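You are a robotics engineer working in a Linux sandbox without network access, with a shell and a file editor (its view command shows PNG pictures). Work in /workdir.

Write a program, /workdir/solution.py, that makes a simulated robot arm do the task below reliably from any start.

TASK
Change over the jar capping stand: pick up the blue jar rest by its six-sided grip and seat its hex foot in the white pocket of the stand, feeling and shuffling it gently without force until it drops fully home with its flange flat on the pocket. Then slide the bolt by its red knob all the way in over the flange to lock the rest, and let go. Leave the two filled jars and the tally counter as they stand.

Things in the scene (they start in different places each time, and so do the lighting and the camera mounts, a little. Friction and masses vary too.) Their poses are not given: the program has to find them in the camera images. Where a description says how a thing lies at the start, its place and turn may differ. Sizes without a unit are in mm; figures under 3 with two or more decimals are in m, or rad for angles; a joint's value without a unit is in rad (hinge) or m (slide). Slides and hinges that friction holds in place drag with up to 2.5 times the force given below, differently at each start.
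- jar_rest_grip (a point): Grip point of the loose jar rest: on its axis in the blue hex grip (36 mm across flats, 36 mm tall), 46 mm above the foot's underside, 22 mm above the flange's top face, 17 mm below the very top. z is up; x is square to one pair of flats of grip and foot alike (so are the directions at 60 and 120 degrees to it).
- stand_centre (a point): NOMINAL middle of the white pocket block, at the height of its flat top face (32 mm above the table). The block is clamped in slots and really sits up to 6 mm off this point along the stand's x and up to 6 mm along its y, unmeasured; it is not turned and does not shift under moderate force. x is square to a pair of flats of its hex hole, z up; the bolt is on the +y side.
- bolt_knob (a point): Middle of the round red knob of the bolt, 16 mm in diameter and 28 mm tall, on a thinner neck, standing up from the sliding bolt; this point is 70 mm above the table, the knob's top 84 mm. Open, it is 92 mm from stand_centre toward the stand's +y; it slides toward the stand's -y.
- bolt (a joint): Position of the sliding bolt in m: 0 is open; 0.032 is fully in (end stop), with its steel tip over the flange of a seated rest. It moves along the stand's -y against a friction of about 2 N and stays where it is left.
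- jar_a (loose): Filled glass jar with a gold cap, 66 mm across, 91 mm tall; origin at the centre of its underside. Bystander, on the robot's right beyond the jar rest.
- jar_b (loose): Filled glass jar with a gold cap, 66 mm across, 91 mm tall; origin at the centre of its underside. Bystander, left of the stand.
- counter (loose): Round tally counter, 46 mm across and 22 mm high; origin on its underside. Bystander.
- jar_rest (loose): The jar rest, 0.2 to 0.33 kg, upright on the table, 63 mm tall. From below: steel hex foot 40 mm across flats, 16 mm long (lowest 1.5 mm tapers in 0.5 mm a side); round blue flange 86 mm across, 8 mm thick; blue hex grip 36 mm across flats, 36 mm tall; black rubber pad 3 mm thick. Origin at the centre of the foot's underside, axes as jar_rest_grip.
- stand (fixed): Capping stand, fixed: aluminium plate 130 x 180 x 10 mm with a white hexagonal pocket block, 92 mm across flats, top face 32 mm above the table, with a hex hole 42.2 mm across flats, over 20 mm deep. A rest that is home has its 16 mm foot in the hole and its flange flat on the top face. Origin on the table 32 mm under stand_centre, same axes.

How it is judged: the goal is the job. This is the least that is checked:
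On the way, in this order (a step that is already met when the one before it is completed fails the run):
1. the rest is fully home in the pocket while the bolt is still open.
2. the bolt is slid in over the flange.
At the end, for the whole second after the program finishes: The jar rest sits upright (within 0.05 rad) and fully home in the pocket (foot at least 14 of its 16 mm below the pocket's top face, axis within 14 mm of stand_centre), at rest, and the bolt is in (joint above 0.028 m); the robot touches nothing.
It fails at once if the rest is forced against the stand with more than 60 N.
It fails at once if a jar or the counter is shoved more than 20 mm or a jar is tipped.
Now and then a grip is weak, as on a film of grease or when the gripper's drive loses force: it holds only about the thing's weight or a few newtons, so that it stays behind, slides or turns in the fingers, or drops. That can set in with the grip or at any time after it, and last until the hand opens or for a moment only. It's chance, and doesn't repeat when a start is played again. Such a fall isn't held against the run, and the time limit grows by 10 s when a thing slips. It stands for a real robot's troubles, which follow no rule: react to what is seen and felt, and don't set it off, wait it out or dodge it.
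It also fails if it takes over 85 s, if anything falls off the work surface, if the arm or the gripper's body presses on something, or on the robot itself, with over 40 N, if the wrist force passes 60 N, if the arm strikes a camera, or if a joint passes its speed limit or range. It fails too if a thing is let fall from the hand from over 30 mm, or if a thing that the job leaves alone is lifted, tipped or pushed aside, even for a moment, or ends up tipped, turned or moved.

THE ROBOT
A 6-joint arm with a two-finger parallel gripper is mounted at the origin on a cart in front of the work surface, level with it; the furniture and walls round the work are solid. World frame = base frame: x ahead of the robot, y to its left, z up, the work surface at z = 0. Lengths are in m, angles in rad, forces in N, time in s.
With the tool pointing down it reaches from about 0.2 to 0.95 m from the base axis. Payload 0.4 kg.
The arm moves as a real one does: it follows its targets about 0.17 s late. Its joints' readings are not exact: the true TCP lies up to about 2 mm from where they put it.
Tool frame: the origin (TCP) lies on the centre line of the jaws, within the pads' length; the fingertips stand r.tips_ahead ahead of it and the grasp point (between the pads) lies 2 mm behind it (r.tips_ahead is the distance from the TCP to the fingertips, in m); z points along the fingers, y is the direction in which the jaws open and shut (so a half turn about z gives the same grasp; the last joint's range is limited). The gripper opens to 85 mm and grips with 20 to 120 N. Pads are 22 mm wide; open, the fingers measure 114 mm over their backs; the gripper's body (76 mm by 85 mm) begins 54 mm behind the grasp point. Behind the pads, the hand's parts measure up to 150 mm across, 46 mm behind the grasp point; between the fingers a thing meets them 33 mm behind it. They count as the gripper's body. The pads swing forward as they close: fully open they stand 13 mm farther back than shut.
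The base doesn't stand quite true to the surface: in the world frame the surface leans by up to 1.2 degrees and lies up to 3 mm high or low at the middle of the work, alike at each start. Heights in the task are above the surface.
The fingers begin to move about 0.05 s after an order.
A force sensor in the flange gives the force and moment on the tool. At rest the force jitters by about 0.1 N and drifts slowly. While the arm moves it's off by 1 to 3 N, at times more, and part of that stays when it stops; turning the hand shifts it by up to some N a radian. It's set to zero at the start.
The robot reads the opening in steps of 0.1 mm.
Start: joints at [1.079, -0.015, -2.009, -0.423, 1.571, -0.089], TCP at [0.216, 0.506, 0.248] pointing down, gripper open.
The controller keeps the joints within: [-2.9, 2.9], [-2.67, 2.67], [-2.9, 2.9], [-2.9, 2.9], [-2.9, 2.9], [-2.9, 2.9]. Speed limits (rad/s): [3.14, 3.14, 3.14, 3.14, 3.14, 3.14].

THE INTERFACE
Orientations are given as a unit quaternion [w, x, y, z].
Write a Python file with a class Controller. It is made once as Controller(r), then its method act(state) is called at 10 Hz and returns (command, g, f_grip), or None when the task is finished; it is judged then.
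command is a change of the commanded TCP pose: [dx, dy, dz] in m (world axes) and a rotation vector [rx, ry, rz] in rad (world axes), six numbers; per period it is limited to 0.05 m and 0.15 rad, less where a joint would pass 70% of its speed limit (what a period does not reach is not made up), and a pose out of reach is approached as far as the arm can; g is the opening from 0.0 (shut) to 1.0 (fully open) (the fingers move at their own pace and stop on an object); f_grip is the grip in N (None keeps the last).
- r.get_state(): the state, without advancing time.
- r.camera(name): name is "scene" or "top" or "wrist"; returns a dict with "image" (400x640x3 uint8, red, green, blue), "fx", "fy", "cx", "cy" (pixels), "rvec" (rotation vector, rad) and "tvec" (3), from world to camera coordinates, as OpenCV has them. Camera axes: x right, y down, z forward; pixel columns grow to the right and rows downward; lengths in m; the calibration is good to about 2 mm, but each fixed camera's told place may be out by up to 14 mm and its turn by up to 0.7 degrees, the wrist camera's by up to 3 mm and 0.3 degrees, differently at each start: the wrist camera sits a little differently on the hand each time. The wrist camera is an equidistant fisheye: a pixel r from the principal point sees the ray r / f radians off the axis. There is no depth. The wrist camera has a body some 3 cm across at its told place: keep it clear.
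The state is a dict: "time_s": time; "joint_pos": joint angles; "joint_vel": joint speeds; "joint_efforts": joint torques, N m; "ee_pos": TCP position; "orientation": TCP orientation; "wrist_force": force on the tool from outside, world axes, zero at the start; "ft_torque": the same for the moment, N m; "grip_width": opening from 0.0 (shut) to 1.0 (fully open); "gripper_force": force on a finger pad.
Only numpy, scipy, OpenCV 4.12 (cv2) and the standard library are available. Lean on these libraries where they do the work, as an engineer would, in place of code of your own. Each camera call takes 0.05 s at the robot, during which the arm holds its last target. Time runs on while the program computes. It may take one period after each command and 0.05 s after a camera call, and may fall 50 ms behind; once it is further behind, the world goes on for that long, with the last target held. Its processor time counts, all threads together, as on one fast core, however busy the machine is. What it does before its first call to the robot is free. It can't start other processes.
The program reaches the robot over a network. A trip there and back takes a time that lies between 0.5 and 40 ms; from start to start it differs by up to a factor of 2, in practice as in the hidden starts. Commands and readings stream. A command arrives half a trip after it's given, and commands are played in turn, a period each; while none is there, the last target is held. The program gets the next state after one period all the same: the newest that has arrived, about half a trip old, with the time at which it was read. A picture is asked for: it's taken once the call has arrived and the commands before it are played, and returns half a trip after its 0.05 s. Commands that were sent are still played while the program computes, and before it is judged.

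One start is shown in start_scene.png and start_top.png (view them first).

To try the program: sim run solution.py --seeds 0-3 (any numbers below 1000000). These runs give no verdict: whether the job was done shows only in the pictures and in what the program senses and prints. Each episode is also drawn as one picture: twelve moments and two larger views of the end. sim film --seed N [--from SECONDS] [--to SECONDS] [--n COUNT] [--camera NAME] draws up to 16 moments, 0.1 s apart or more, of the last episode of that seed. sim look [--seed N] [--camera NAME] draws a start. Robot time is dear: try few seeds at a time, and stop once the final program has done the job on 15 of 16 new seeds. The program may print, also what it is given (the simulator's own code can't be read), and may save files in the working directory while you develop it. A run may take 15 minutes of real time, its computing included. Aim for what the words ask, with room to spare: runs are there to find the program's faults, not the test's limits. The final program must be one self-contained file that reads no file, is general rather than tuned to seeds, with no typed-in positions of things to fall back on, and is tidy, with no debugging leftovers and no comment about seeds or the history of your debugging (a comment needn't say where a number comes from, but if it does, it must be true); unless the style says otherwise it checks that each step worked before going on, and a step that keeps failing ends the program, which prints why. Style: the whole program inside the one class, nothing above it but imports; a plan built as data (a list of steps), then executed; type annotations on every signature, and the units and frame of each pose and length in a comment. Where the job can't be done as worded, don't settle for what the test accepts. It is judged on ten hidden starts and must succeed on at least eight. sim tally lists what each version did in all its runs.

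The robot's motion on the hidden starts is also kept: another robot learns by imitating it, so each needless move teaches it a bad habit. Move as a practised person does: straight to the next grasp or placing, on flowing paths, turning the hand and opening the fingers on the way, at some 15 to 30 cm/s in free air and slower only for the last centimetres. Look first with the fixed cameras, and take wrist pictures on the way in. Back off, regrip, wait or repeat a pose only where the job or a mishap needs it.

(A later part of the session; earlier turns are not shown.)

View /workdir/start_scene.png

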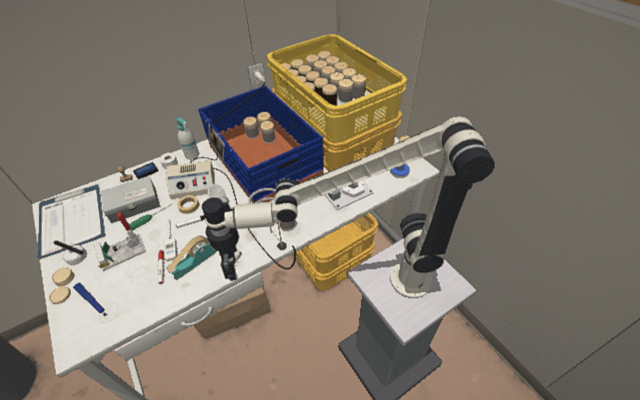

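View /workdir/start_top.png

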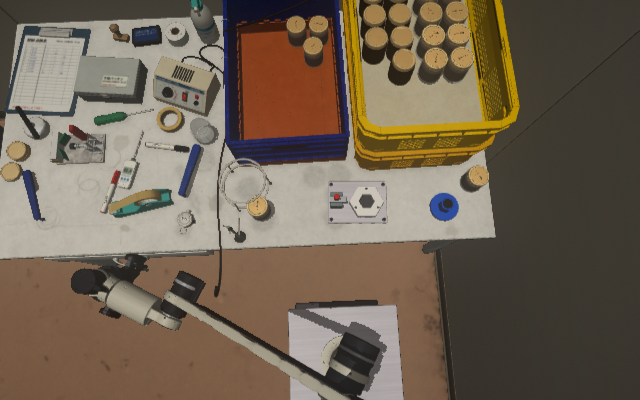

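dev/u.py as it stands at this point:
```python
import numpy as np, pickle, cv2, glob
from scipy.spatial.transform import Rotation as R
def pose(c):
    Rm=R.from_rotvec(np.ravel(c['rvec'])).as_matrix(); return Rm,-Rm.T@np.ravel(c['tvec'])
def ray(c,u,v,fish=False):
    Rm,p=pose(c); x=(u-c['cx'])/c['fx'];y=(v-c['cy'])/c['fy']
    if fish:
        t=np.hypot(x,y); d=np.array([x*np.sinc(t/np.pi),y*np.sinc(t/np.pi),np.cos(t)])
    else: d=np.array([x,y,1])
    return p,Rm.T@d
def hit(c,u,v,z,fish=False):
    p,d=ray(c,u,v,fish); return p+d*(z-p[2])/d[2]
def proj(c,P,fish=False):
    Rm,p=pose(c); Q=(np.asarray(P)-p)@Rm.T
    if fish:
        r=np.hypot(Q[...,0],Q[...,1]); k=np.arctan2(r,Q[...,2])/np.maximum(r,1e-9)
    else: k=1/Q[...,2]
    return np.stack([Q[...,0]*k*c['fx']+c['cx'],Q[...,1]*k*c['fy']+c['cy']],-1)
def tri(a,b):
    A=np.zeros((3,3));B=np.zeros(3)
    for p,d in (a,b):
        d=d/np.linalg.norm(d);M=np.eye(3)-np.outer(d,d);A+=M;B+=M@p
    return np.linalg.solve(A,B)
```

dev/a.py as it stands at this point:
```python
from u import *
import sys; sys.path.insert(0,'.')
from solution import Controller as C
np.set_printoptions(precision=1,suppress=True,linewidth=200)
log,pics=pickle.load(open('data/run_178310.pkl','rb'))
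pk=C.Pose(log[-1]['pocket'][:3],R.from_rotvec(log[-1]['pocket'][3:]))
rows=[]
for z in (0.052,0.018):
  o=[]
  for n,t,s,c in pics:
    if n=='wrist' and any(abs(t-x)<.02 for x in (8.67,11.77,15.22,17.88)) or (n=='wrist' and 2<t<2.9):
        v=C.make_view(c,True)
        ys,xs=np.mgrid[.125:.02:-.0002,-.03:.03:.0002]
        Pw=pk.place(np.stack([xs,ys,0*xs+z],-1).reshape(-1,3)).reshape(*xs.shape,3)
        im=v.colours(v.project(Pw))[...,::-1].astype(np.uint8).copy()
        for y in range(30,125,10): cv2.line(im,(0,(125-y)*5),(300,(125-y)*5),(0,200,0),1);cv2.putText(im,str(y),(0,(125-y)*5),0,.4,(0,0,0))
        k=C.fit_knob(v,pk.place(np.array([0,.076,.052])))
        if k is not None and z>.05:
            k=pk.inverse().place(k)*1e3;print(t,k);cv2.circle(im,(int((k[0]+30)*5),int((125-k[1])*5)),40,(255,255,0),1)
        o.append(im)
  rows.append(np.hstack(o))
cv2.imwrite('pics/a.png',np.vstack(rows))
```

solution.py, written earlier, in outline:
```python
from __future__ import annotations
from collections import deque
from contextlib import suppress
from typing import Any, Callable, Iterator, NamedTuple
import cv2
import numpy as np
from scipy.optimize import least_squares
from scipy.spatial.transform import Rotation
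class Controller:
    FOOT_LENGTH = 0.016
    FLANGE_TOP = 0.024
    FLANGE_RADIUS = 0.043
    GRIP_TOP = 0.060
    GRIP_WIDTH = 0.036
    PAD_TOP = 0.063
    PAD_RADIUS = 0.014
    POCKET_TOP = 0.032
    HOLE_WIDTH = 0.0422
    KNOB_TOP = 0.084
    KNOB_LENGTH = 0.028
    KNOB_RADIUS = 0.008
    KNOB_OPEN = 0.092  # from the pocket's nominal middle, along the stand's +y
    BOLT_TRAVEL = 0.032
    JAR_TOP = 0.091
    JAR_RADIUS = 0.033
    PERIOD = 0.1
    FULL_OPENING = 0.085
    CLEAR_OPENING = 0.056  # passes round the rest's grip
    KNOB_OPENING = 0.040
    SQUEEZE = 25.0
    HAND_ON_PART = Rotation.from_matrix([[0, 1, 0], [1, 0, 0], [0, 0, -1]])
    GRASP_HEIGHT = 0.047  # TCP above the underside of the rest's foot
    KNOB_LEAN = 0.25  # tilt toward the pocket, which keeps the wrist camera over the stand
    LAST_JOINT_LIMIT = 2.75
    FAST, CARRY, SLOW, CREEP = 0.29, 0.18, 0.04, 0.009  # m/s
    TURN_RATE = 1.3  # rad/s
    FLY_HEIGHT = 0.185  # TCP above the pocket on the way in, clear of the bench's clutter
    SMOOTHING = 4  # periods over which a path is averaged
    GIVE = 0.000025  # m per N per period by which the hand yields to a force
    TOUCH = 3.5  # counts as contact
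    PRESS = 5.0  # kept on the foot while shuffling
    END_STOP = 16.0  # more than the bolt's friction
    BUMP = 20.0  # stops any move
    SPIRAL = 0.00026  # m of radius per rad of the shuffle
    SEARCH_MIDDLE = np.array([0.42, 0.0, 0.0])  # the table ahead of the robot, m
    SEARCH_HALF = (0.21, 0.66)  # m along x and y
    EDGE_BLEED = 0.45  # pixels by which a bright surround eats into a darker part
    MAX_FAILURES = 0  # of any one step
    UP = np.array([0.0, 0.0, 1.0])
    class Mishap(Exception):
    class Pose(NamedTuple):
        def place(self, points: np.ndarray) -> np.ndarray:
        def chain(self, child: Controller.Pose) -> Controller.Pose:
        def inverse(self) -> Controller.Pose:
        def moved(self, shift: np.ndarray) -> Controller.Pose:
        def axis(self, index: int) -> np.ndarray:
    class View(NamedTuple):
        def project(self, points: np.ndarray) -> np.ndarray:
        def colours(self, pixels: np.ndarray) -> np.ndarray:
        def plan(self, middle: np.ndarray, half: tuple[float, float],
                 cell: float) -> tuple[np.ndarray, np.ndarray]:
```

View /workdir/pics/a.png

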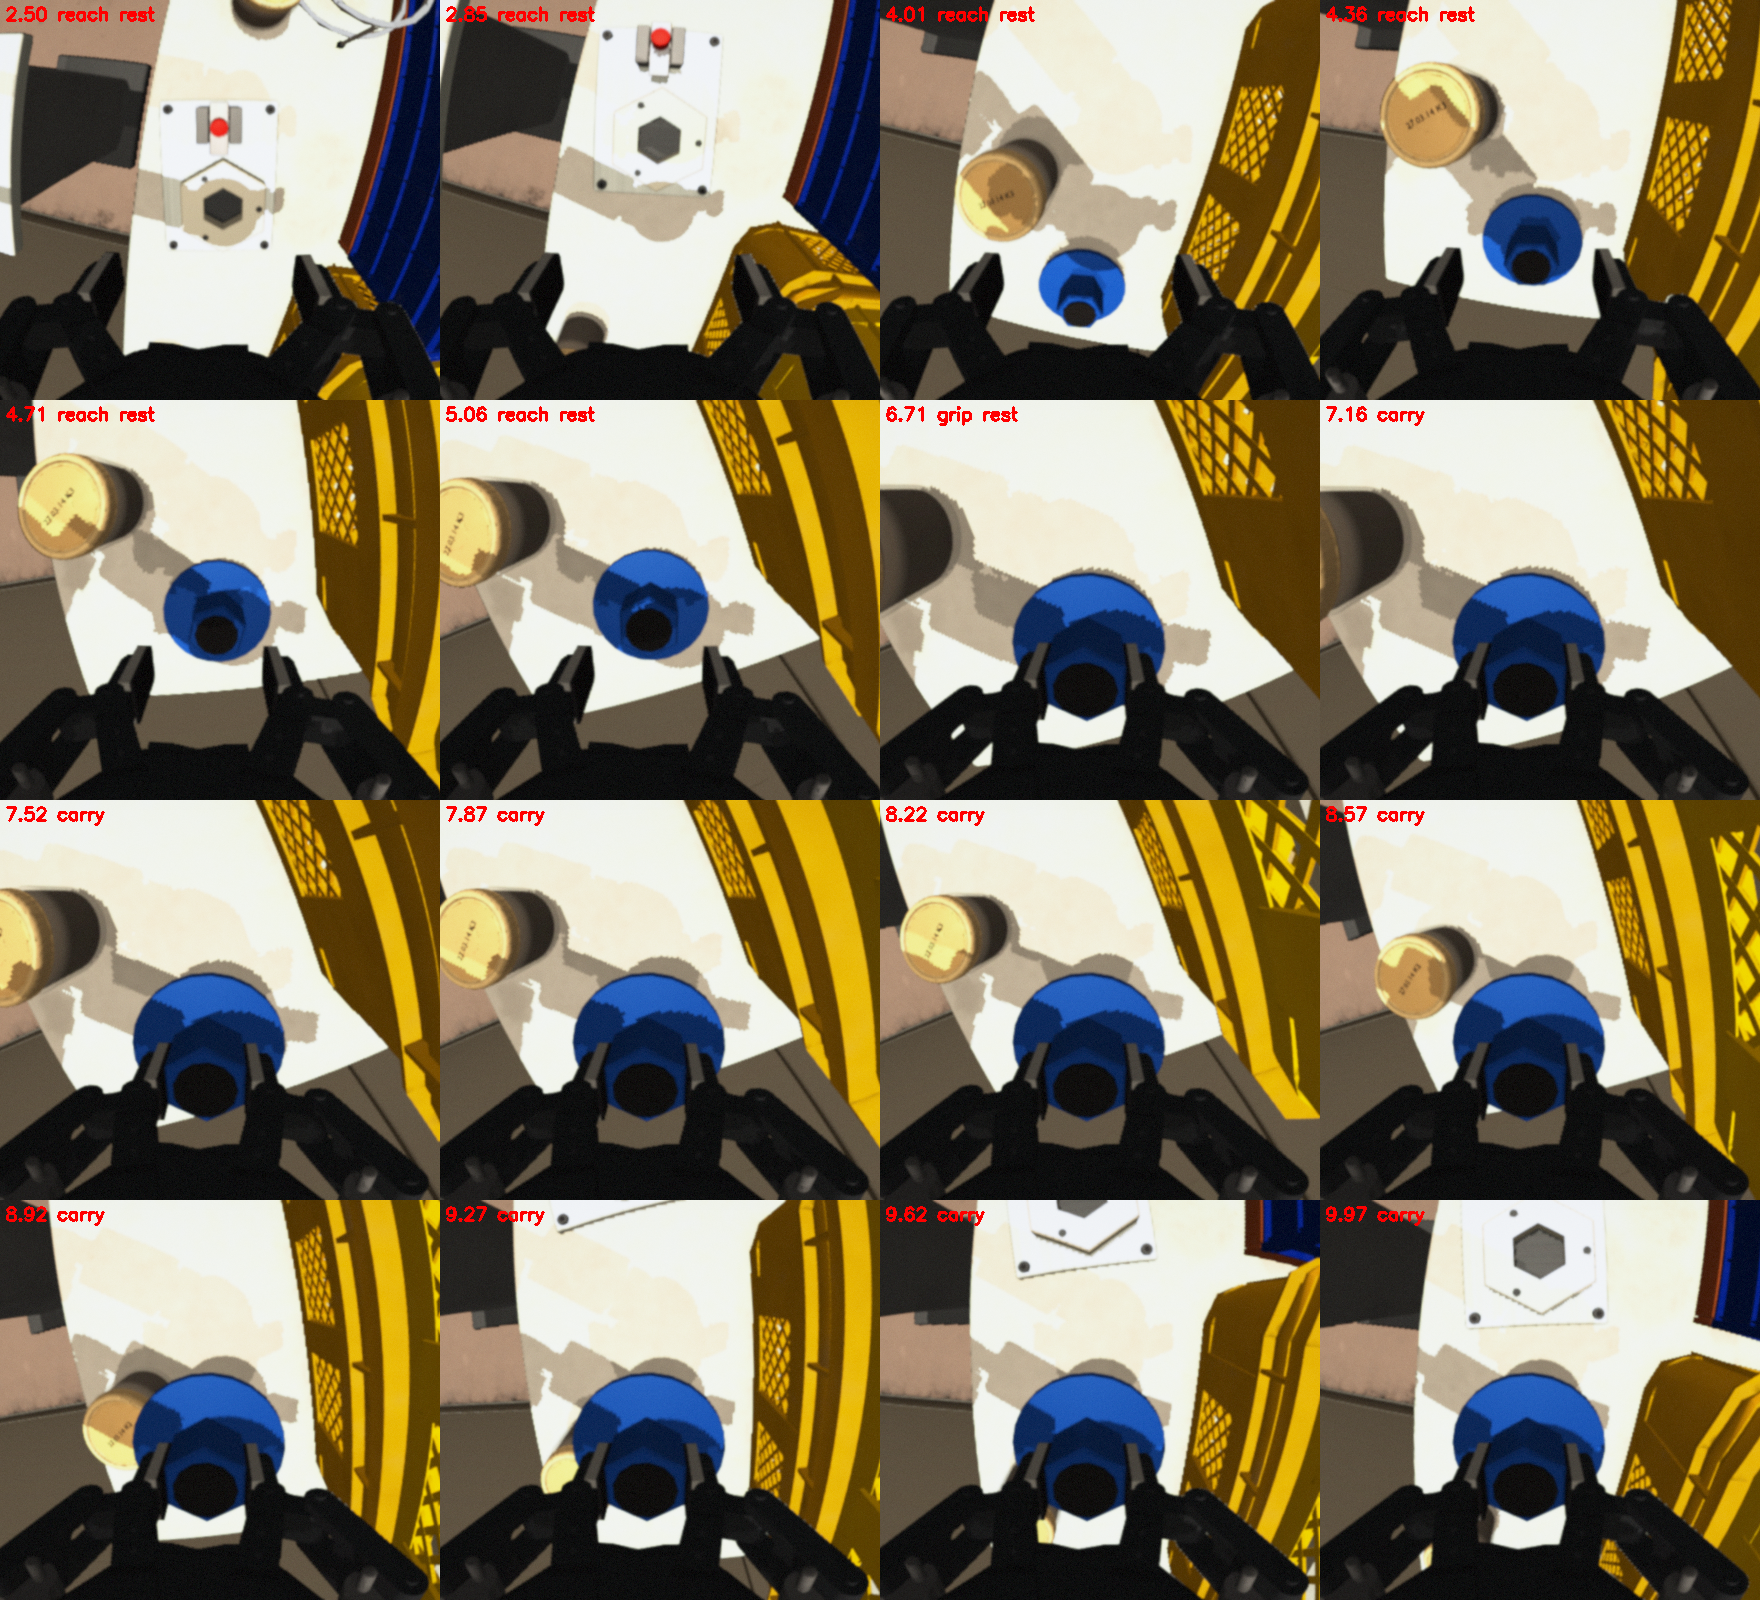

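```bash
cd /workdir; cat > dev/bias.py <<'E'
from u import *
import sys; sys.path.insert(0,'.')
from solution import Controller as C
from scipy.optimize import least_squares
np.set_printoptions(precision=2,suppress=True,linewidth=200)
C.EDGE_BLEED=0
def PP(x): return C.Pose(x[:3],R.from_rotvec(x[3:]))
curves={'id':lambda v:v,'g2.2':lambda v:255*(v/255)**2.2,'log':lambda v:-120*np.log(1-v/258),'atanh':lambda v:150*np.arctanh(v/257)}
for f in sys.argv[1:]:
  log,pics=pickle.load(open(f,'rb'))
  gi=next(i for i,l in enumerate(log) if l['held'] is not None);rest=PP(log[gi]['rest']);tg=log[gi]['st']['time_s']
  s=log[gi]['st'];hz=s['ee_pos'][2]
  si=max(i for i,l in enumerate(log) if l['step']=='seat');pk=PP(log[si]['pocket'])
  zc=log[si+1]['st']['ee_pos'][2]
  print(f,'hand z at grasp %.1f, at home %.1f -> pocket-table %.1f'%(hz*1e3,zc*1e3,(zc-hz)*1e3+16))
  for cn,cv in curves.items():
    F=[];Pd=[];H=[]
    for n,t,st,c in pics:
        if n!='wrist' or t<1: continue
        v=C.make_view(c,True);lin=v._replace(image=cv(v.image).astype(np.float32))
        T=lambda a,b:np.ones(a.shape[:2],bool)
        if t<tg-.01:
            p=C.fit_rest(v,rest)
            if p is not None:
                F.append(C.trace(lin,p,C.cylinder(v,p,.043,.016,.024,72),2,(1,0,0),T));Pd.append(C.trace(lin,p,C.cylinder(v,p,.014,.06,.063,36),2,(0,0,1),T))
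        if st in('reach rest','carry'):
            u_,v_=v.project(pk.position)
            if 45<v_<235 and (st!='carry' or v_<125):
                e=C.trace_hole(v,pk)
                if e is not None:
                    q,_=C.align(pk,[e],(.01,.01,.005,0,0,.1),.4);H.append(C.trace(lin,q,C.hexagon(.0422,10),2,(1/3,)*3,T))
    def res(x):
        p=C.Pose(rest.position+x[:3]*1e-3,R.identity());q=C.Pose(p.position+np.r_[x[5:7],0]*1e-3,R.identity())
        return np.concatenate([e.misfit(p)-x[3] for e in F]+[e.misfit(q)-x[4] for e in Pd])
    a=least_squares(res,np.zeros(7),loss='cauchy',f_scale=.3)
    b=least_squares(lambda x:np.concatenate([e.misfit(C.Pose(pk.position+x[:3]*1e-3,C.turn(x[4]*.01)*pk.rotation))-x[3] for e in H]),np.zeros(5),loss='cauchy',f_scale=.3)
    rz=rest.position[2]*1e3+a.x[2];pz=pk.position[2]*1e3+b.x[2]
    print('  %-6s n%d rest z %.1f bleed %.2f pad %.2f off %s cost %.1f | n%d pocket z %.1f bleed %.2f cost %.1f | diff %.1f'%(cn,len(F),rz,a.x[3],a.x[4],a.x[5:],a.cost,len(H),pz,b.x[3],b.cost,pz-rz))
E
python3 dev/bias.py data/run_178310.pkl data/run_184100.pkl
cat > dev/a.py <<'E'
from u import *
log,pics=pickle.load(open('data/run_184100.pkl','rb'))
im=[c for n,t,s,c in pics if abs(t-8.22)<.02][0]['image']
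log,pics=pickle.load(open('data/run_178310.pkl','rb'))
im2=[c for n,t,s,c in pics if abs(t-7.46)<.02][0]['image']
cv2.imwrite('pics/a.png',np.hstack([cv2.resize(i[160:330,220:400,::-1],None,fx=5,fy=5,interpolation=cv2.INTER_CUBIC) for i in (im,im2)]))
E
python3 dev/a.py
```

View /workdir/pics/a.png

```text
data/run_178310.pkl hand z at grasp 51.2, at home 65.9 -> pocket-table 30.7
  id     n6 rest z 6.9 bleed -0.82 pad -0.30 off [0.38 0.26] cost 33.3 | n4 pocket z 35.3 bleed 0.53 cost 8.7 | diff 28.4
  g2.2   n6 rest z 7.0 bleed -1.27 pad -0.81 off [0.37 0.22] cost 31.2 | n4 pocket z 35.4 bleed 0.27 cost 8.5 | diff 28.4
  log    n6 rest z 7.0 bleed -1.47 pad -0.73 off [0.33 0.42] cost 31.6 | n4 pocket z 35.1 bleed -0.14 cost 8.3 | diff 28.1
  atanh  n6 rest z 7.0 bleed -1.37 pad -0.59 off [0.27 0.51] cost 32.2 | n4 pocket z 35.1 bleed -0.07 cost 8.2 | diff 28.1
data/run_184100.pkl hand z at grasp 53.3, at home 66.6 -> pocket-table 29.3
  id     n4 rest z 6.7 bleed -2.27 pad -0.80 off [-0.01 -0.26] cost 22.7 | n4 pocket z 39.0 bleed 0.93 cost 9.4 | diff 32.2
  g2.2   n4 rest z 6.6 bleed -2.95 pad -1.33 off [-0.05 -0.32] cost 20.7 | n4 pocket z 38.8 bleed 0.52 cost 9.1 | diff 32.2
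  log    n4 rest z 6.9 bleed -2.85 pad -1.05 off [ 0.14 -0.07] cost 20.0 | n4 pocket z 39.2 bleed 0.19 cost 9.2 | diff 32.3
  atanh  n4 rest z 7.8 bleed -2.31 pad -0.84 off [0.25 0.27] cost 21.3 | n4 pocket z 39.5 bleed 0.31 cost 9.3 | diff 31.7
```

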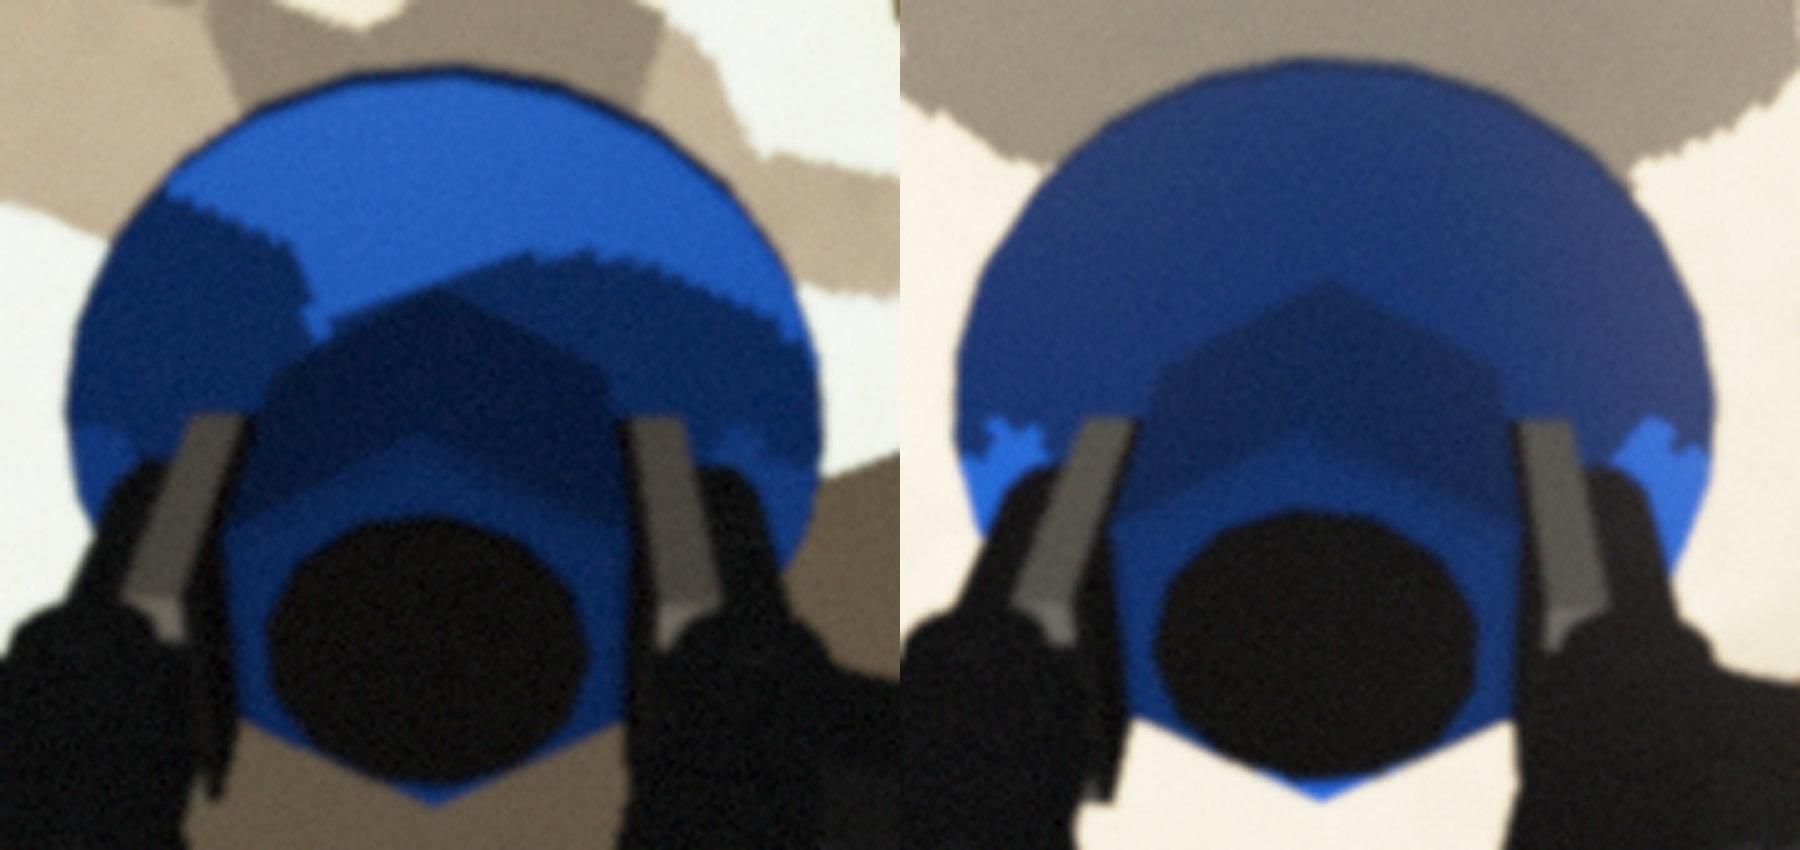

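```bash
cd /workdir; sed -i 's/R.identity()/rest.rotation/g; s/C.cylinder(v,p,.043/C.cylinder(v,p,.04265/' dev/bias.py; python3 dev/bias.py data/run_178310.pkl data/run_184100.pkl
cat > dev/a.py <<'E'
from u import *
import sys; sys.path.insert(0,'.')
from solution import Controller as C
np.set_printoptions(precision=2,suppress=True,linewidth=200)
def PP(x): return C.Pose(x[:3],R.from_rotvec(x[3:]))
C.EDGE_BLEED=0
curves={'id':lambda v:v,'g2.2':lambda v:255*(v/255)**2.2,'log':lambda v:-120*np.log(1-v/258),'atanh':lambda v:150*np.arctanh(v/257)}
for f in ('data/run_178310.pkl','data/run_184100.pkl'):
  log,pics=pickle.load(open(f,'rb'));l=[l for l in log if l['step']=='seat'][0];h=PP(l['held']);m=PP(l['mount'])
  for cn,cv in curves.items():
    rows=[]
    for n,t,st,c in pics:
      if st in('carry','seat'):
        v=C.make_view(c,True)._replace(camera=m);lin=v._replace(image=cv(v.image).astype(np.float32))
        e=C.trace(lin,h,C.cylinder(v,h,.043,.016,.024,144),2.5,(1,0,0),lambda a,b:np.ones(a.shape[:2],bool))
        ins=v.colours((e.pixels-4*e.normals)[None])[0];out=v.colours((e.pixels+4*e.normals)[None])[0];ok=C.is_blue(ins)&~C.is_blue(out)&(out[:,0]>60)
        a=np.rint(np.arctan2(e.points[:,1],e.points[:,0])/2/np.pi*144).astype(int)
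        rows+=list(zip(a[ok],out[ok,0],e.misfit(h)[ok]))
    rows=np.array(rows);bins=np.digitize(rows[:,1],[100,140,180,220,240]);ua,ia=np.unique(rows[:,0],return_inverse=True)
    A=np.c_[np.eye(len(ua))[ia],np.eye(6)[bins]];x=np.linalg.lstsq(A,rows[:,2],rcond=None)[0]
    print(f,cn,x[-6:]-x[-4],np.bincount(bins,minlength=6),'sd %.2f'%(A@x-rows[:,2]).std())
  print((x[:-6]).round(1))
E
python3 dev/a.py
```

```text
data/run_178310.pkl hand z at grasp 51.2, at home 65.9 -> pocket-table 30.7
  id     n6 rest z 5.4 bleed 0.82 pad 0.57 off [0.8  0.14] cost 38.7 | n4 pocket z 35.3 bleed 0.53 cost 8.7 | diff 30.0
  g2.2   n6 rest z 5.2 bleed 0.43 pad 0.05 off [0.72 0.13] cost 36.0 | n4 pocket z 35.4 bleed 0.27 cost 8.5 | diff 30.2
  log    n6 rest z 5.6 bleed 0.21 pad 0.23 off [0.82 0.24] cost 37.2 | n4 pocket z 35.1 bleed -0.14 cost 8.3 | diff 29.5
  atanh  n6 rest z 5.5 bleed 0.32 pad 0.34 off [0.72 0.27] cost 37.8 | n4 pocket z 35.1 bleed -0.07 cost 8.2 | diff 29.6
data/run_184100.pkl hand z at grasp 53.3, at home 66.6 -> pocket-table 29.3
  id     n4 rest z 7.2 bleed 0.96 pad 0.51 off [0.2  0.16] cost 18.8 | n4 pocket z 39.0 bleed 0.93 cost 9.4 | diff 31.7
  g2.2   n4 rest z 7.2 bleed 0.42 pad -0.04 off [0.19 0.25] cost 15.5 | n4 pocket z 38.8 bleed 0.52 cost 9.1 | diff 31.5
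  log    n4 rest z 7.8 bleed 0.58 pad 0.32 off [0.35 0.64] cost 16.4 | n4 pocket z 39.2 bleed 0.19 cost 9.2 | diff 31.4
  atanh  n4 rest z 7.8 bleed 0.73 pad 0.43 off [0.31 0.64] cost 18.1 | n4 pocket z 39.5 bleed 0.31 cost 9.3 | diff 31.7
data/run_178310.pkl id [-0.18  0.05  0.   -0.17  0.09  0.3 ] [  7  43 439  19 220 305] sd 0.25
data/run_178310.pkl g2.2 [ 0.04 -0.02  0.   -0.05 -0.19  0.19] [  5  46 425  22 206 311] sd 0.28
data/run_178310.pkl log [ 0.08  0.04  0.   -0.2  -0.51 -0.3 ] [  5  46 430  19 199 298] sd 0.24
data/run_178310.pkl atanh [-0.06  0.09  0.   -0.16 -0.45 -0.29] [  7  45 433  17 200 305] sd 0.25
[ 0.4  0.6  0.4  0.5  0.2  0.1 -2.2 -2.2 -1.8 -1.2 -0.4 -0.   0.2  0.6  0.9  0.9  1.3  1.3  0.9  0.6  0.3  0.5  0.7  0.9  0.5  0.  -0.   0.   0.5  0.1  0.  -0.7 -0.4 -0.1 -0.3 -0.5 -0.5 -0.3  0.1
 -0.3 -0.2 -0.6 -0.5 -0.2  0.3  0.3  0.2 -0.1 -0.1  0.1  0.1  0.5  0.3 -0.  -0.1  0.4  0.3  0.3 -0.2 -0.1 -0.1  0.3  0.2  0.5 -0.1 -0.2 -0.1  0.  -0.2 -0.2 -0.2 -0.3 -0.1  0.2  0.   0.1 -0.2 -0.6
 -0.5 -0.1 -0.1 -0.4 -0.4 -0.2  0.   0.2  0.2 -0.1 -0.2  0.3  0.3  0.3  0.4  0.   0.2]
data/run_184100.pkl id [-0.09 -0.1   0.   -0.09 -0.19  0.03] [ 64  13 369 598 249 750] sd 0.27
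data/run_184100.pkl g2.2 [-0.12 -0.03  0.   -0.17 -0.26 -0.02] [ 39  11 355 570 201 765] sd 0.32
data/run_184100.pkl log [ 0.05  0.01  0.   -0.34 -0.68 -0.64] [ 59  16 365 574 171 748] sd 0.35
data/run_184100.pkl atanh [-0.02 -0.08  0.   -0.29 -0.67 -0.67] [ 61  16 376 575 180 741] sd 0.34
[ 0.7  0.8  0.7  0.9  1.  -2.1 -2.2 -2.2 -2.4 -1.5 -0.6 -0.1  0.3  0.7  0.8  0.9  1.2  1.   0.6  0.6  0.7  1.1  0.7  0.7  0.4  0.3  0.4  0.4  0.4  0.3 -0.1 -0.1  0.   0.  -0.2 -0.5 -0.5  0.  -0.1
  0.   0.  -0.5 -0.4 -0.2 -0.3 -0.3 -0.3 -0.8 -0.4  0.1 -0.2 -0.4 -0.3 -0.3 -0.   0.3  0.2  0.3 -0.1 -0.3 -0.3  0.1  0.4 -0.1 -0.3 -0.3 -0.4 -0.1 -0.4 -0.2 -0.3 -0.3 -0.   0.1  0.2  0.2 -0.2 -0.1
  0.  -0.  -0.2 -0.4 -0.4 -0.  -0.   0.  -0.1 -0.   0.1  0.5  0.6  0.5  0.5  0.2  0.6  0.9  0.8]
```

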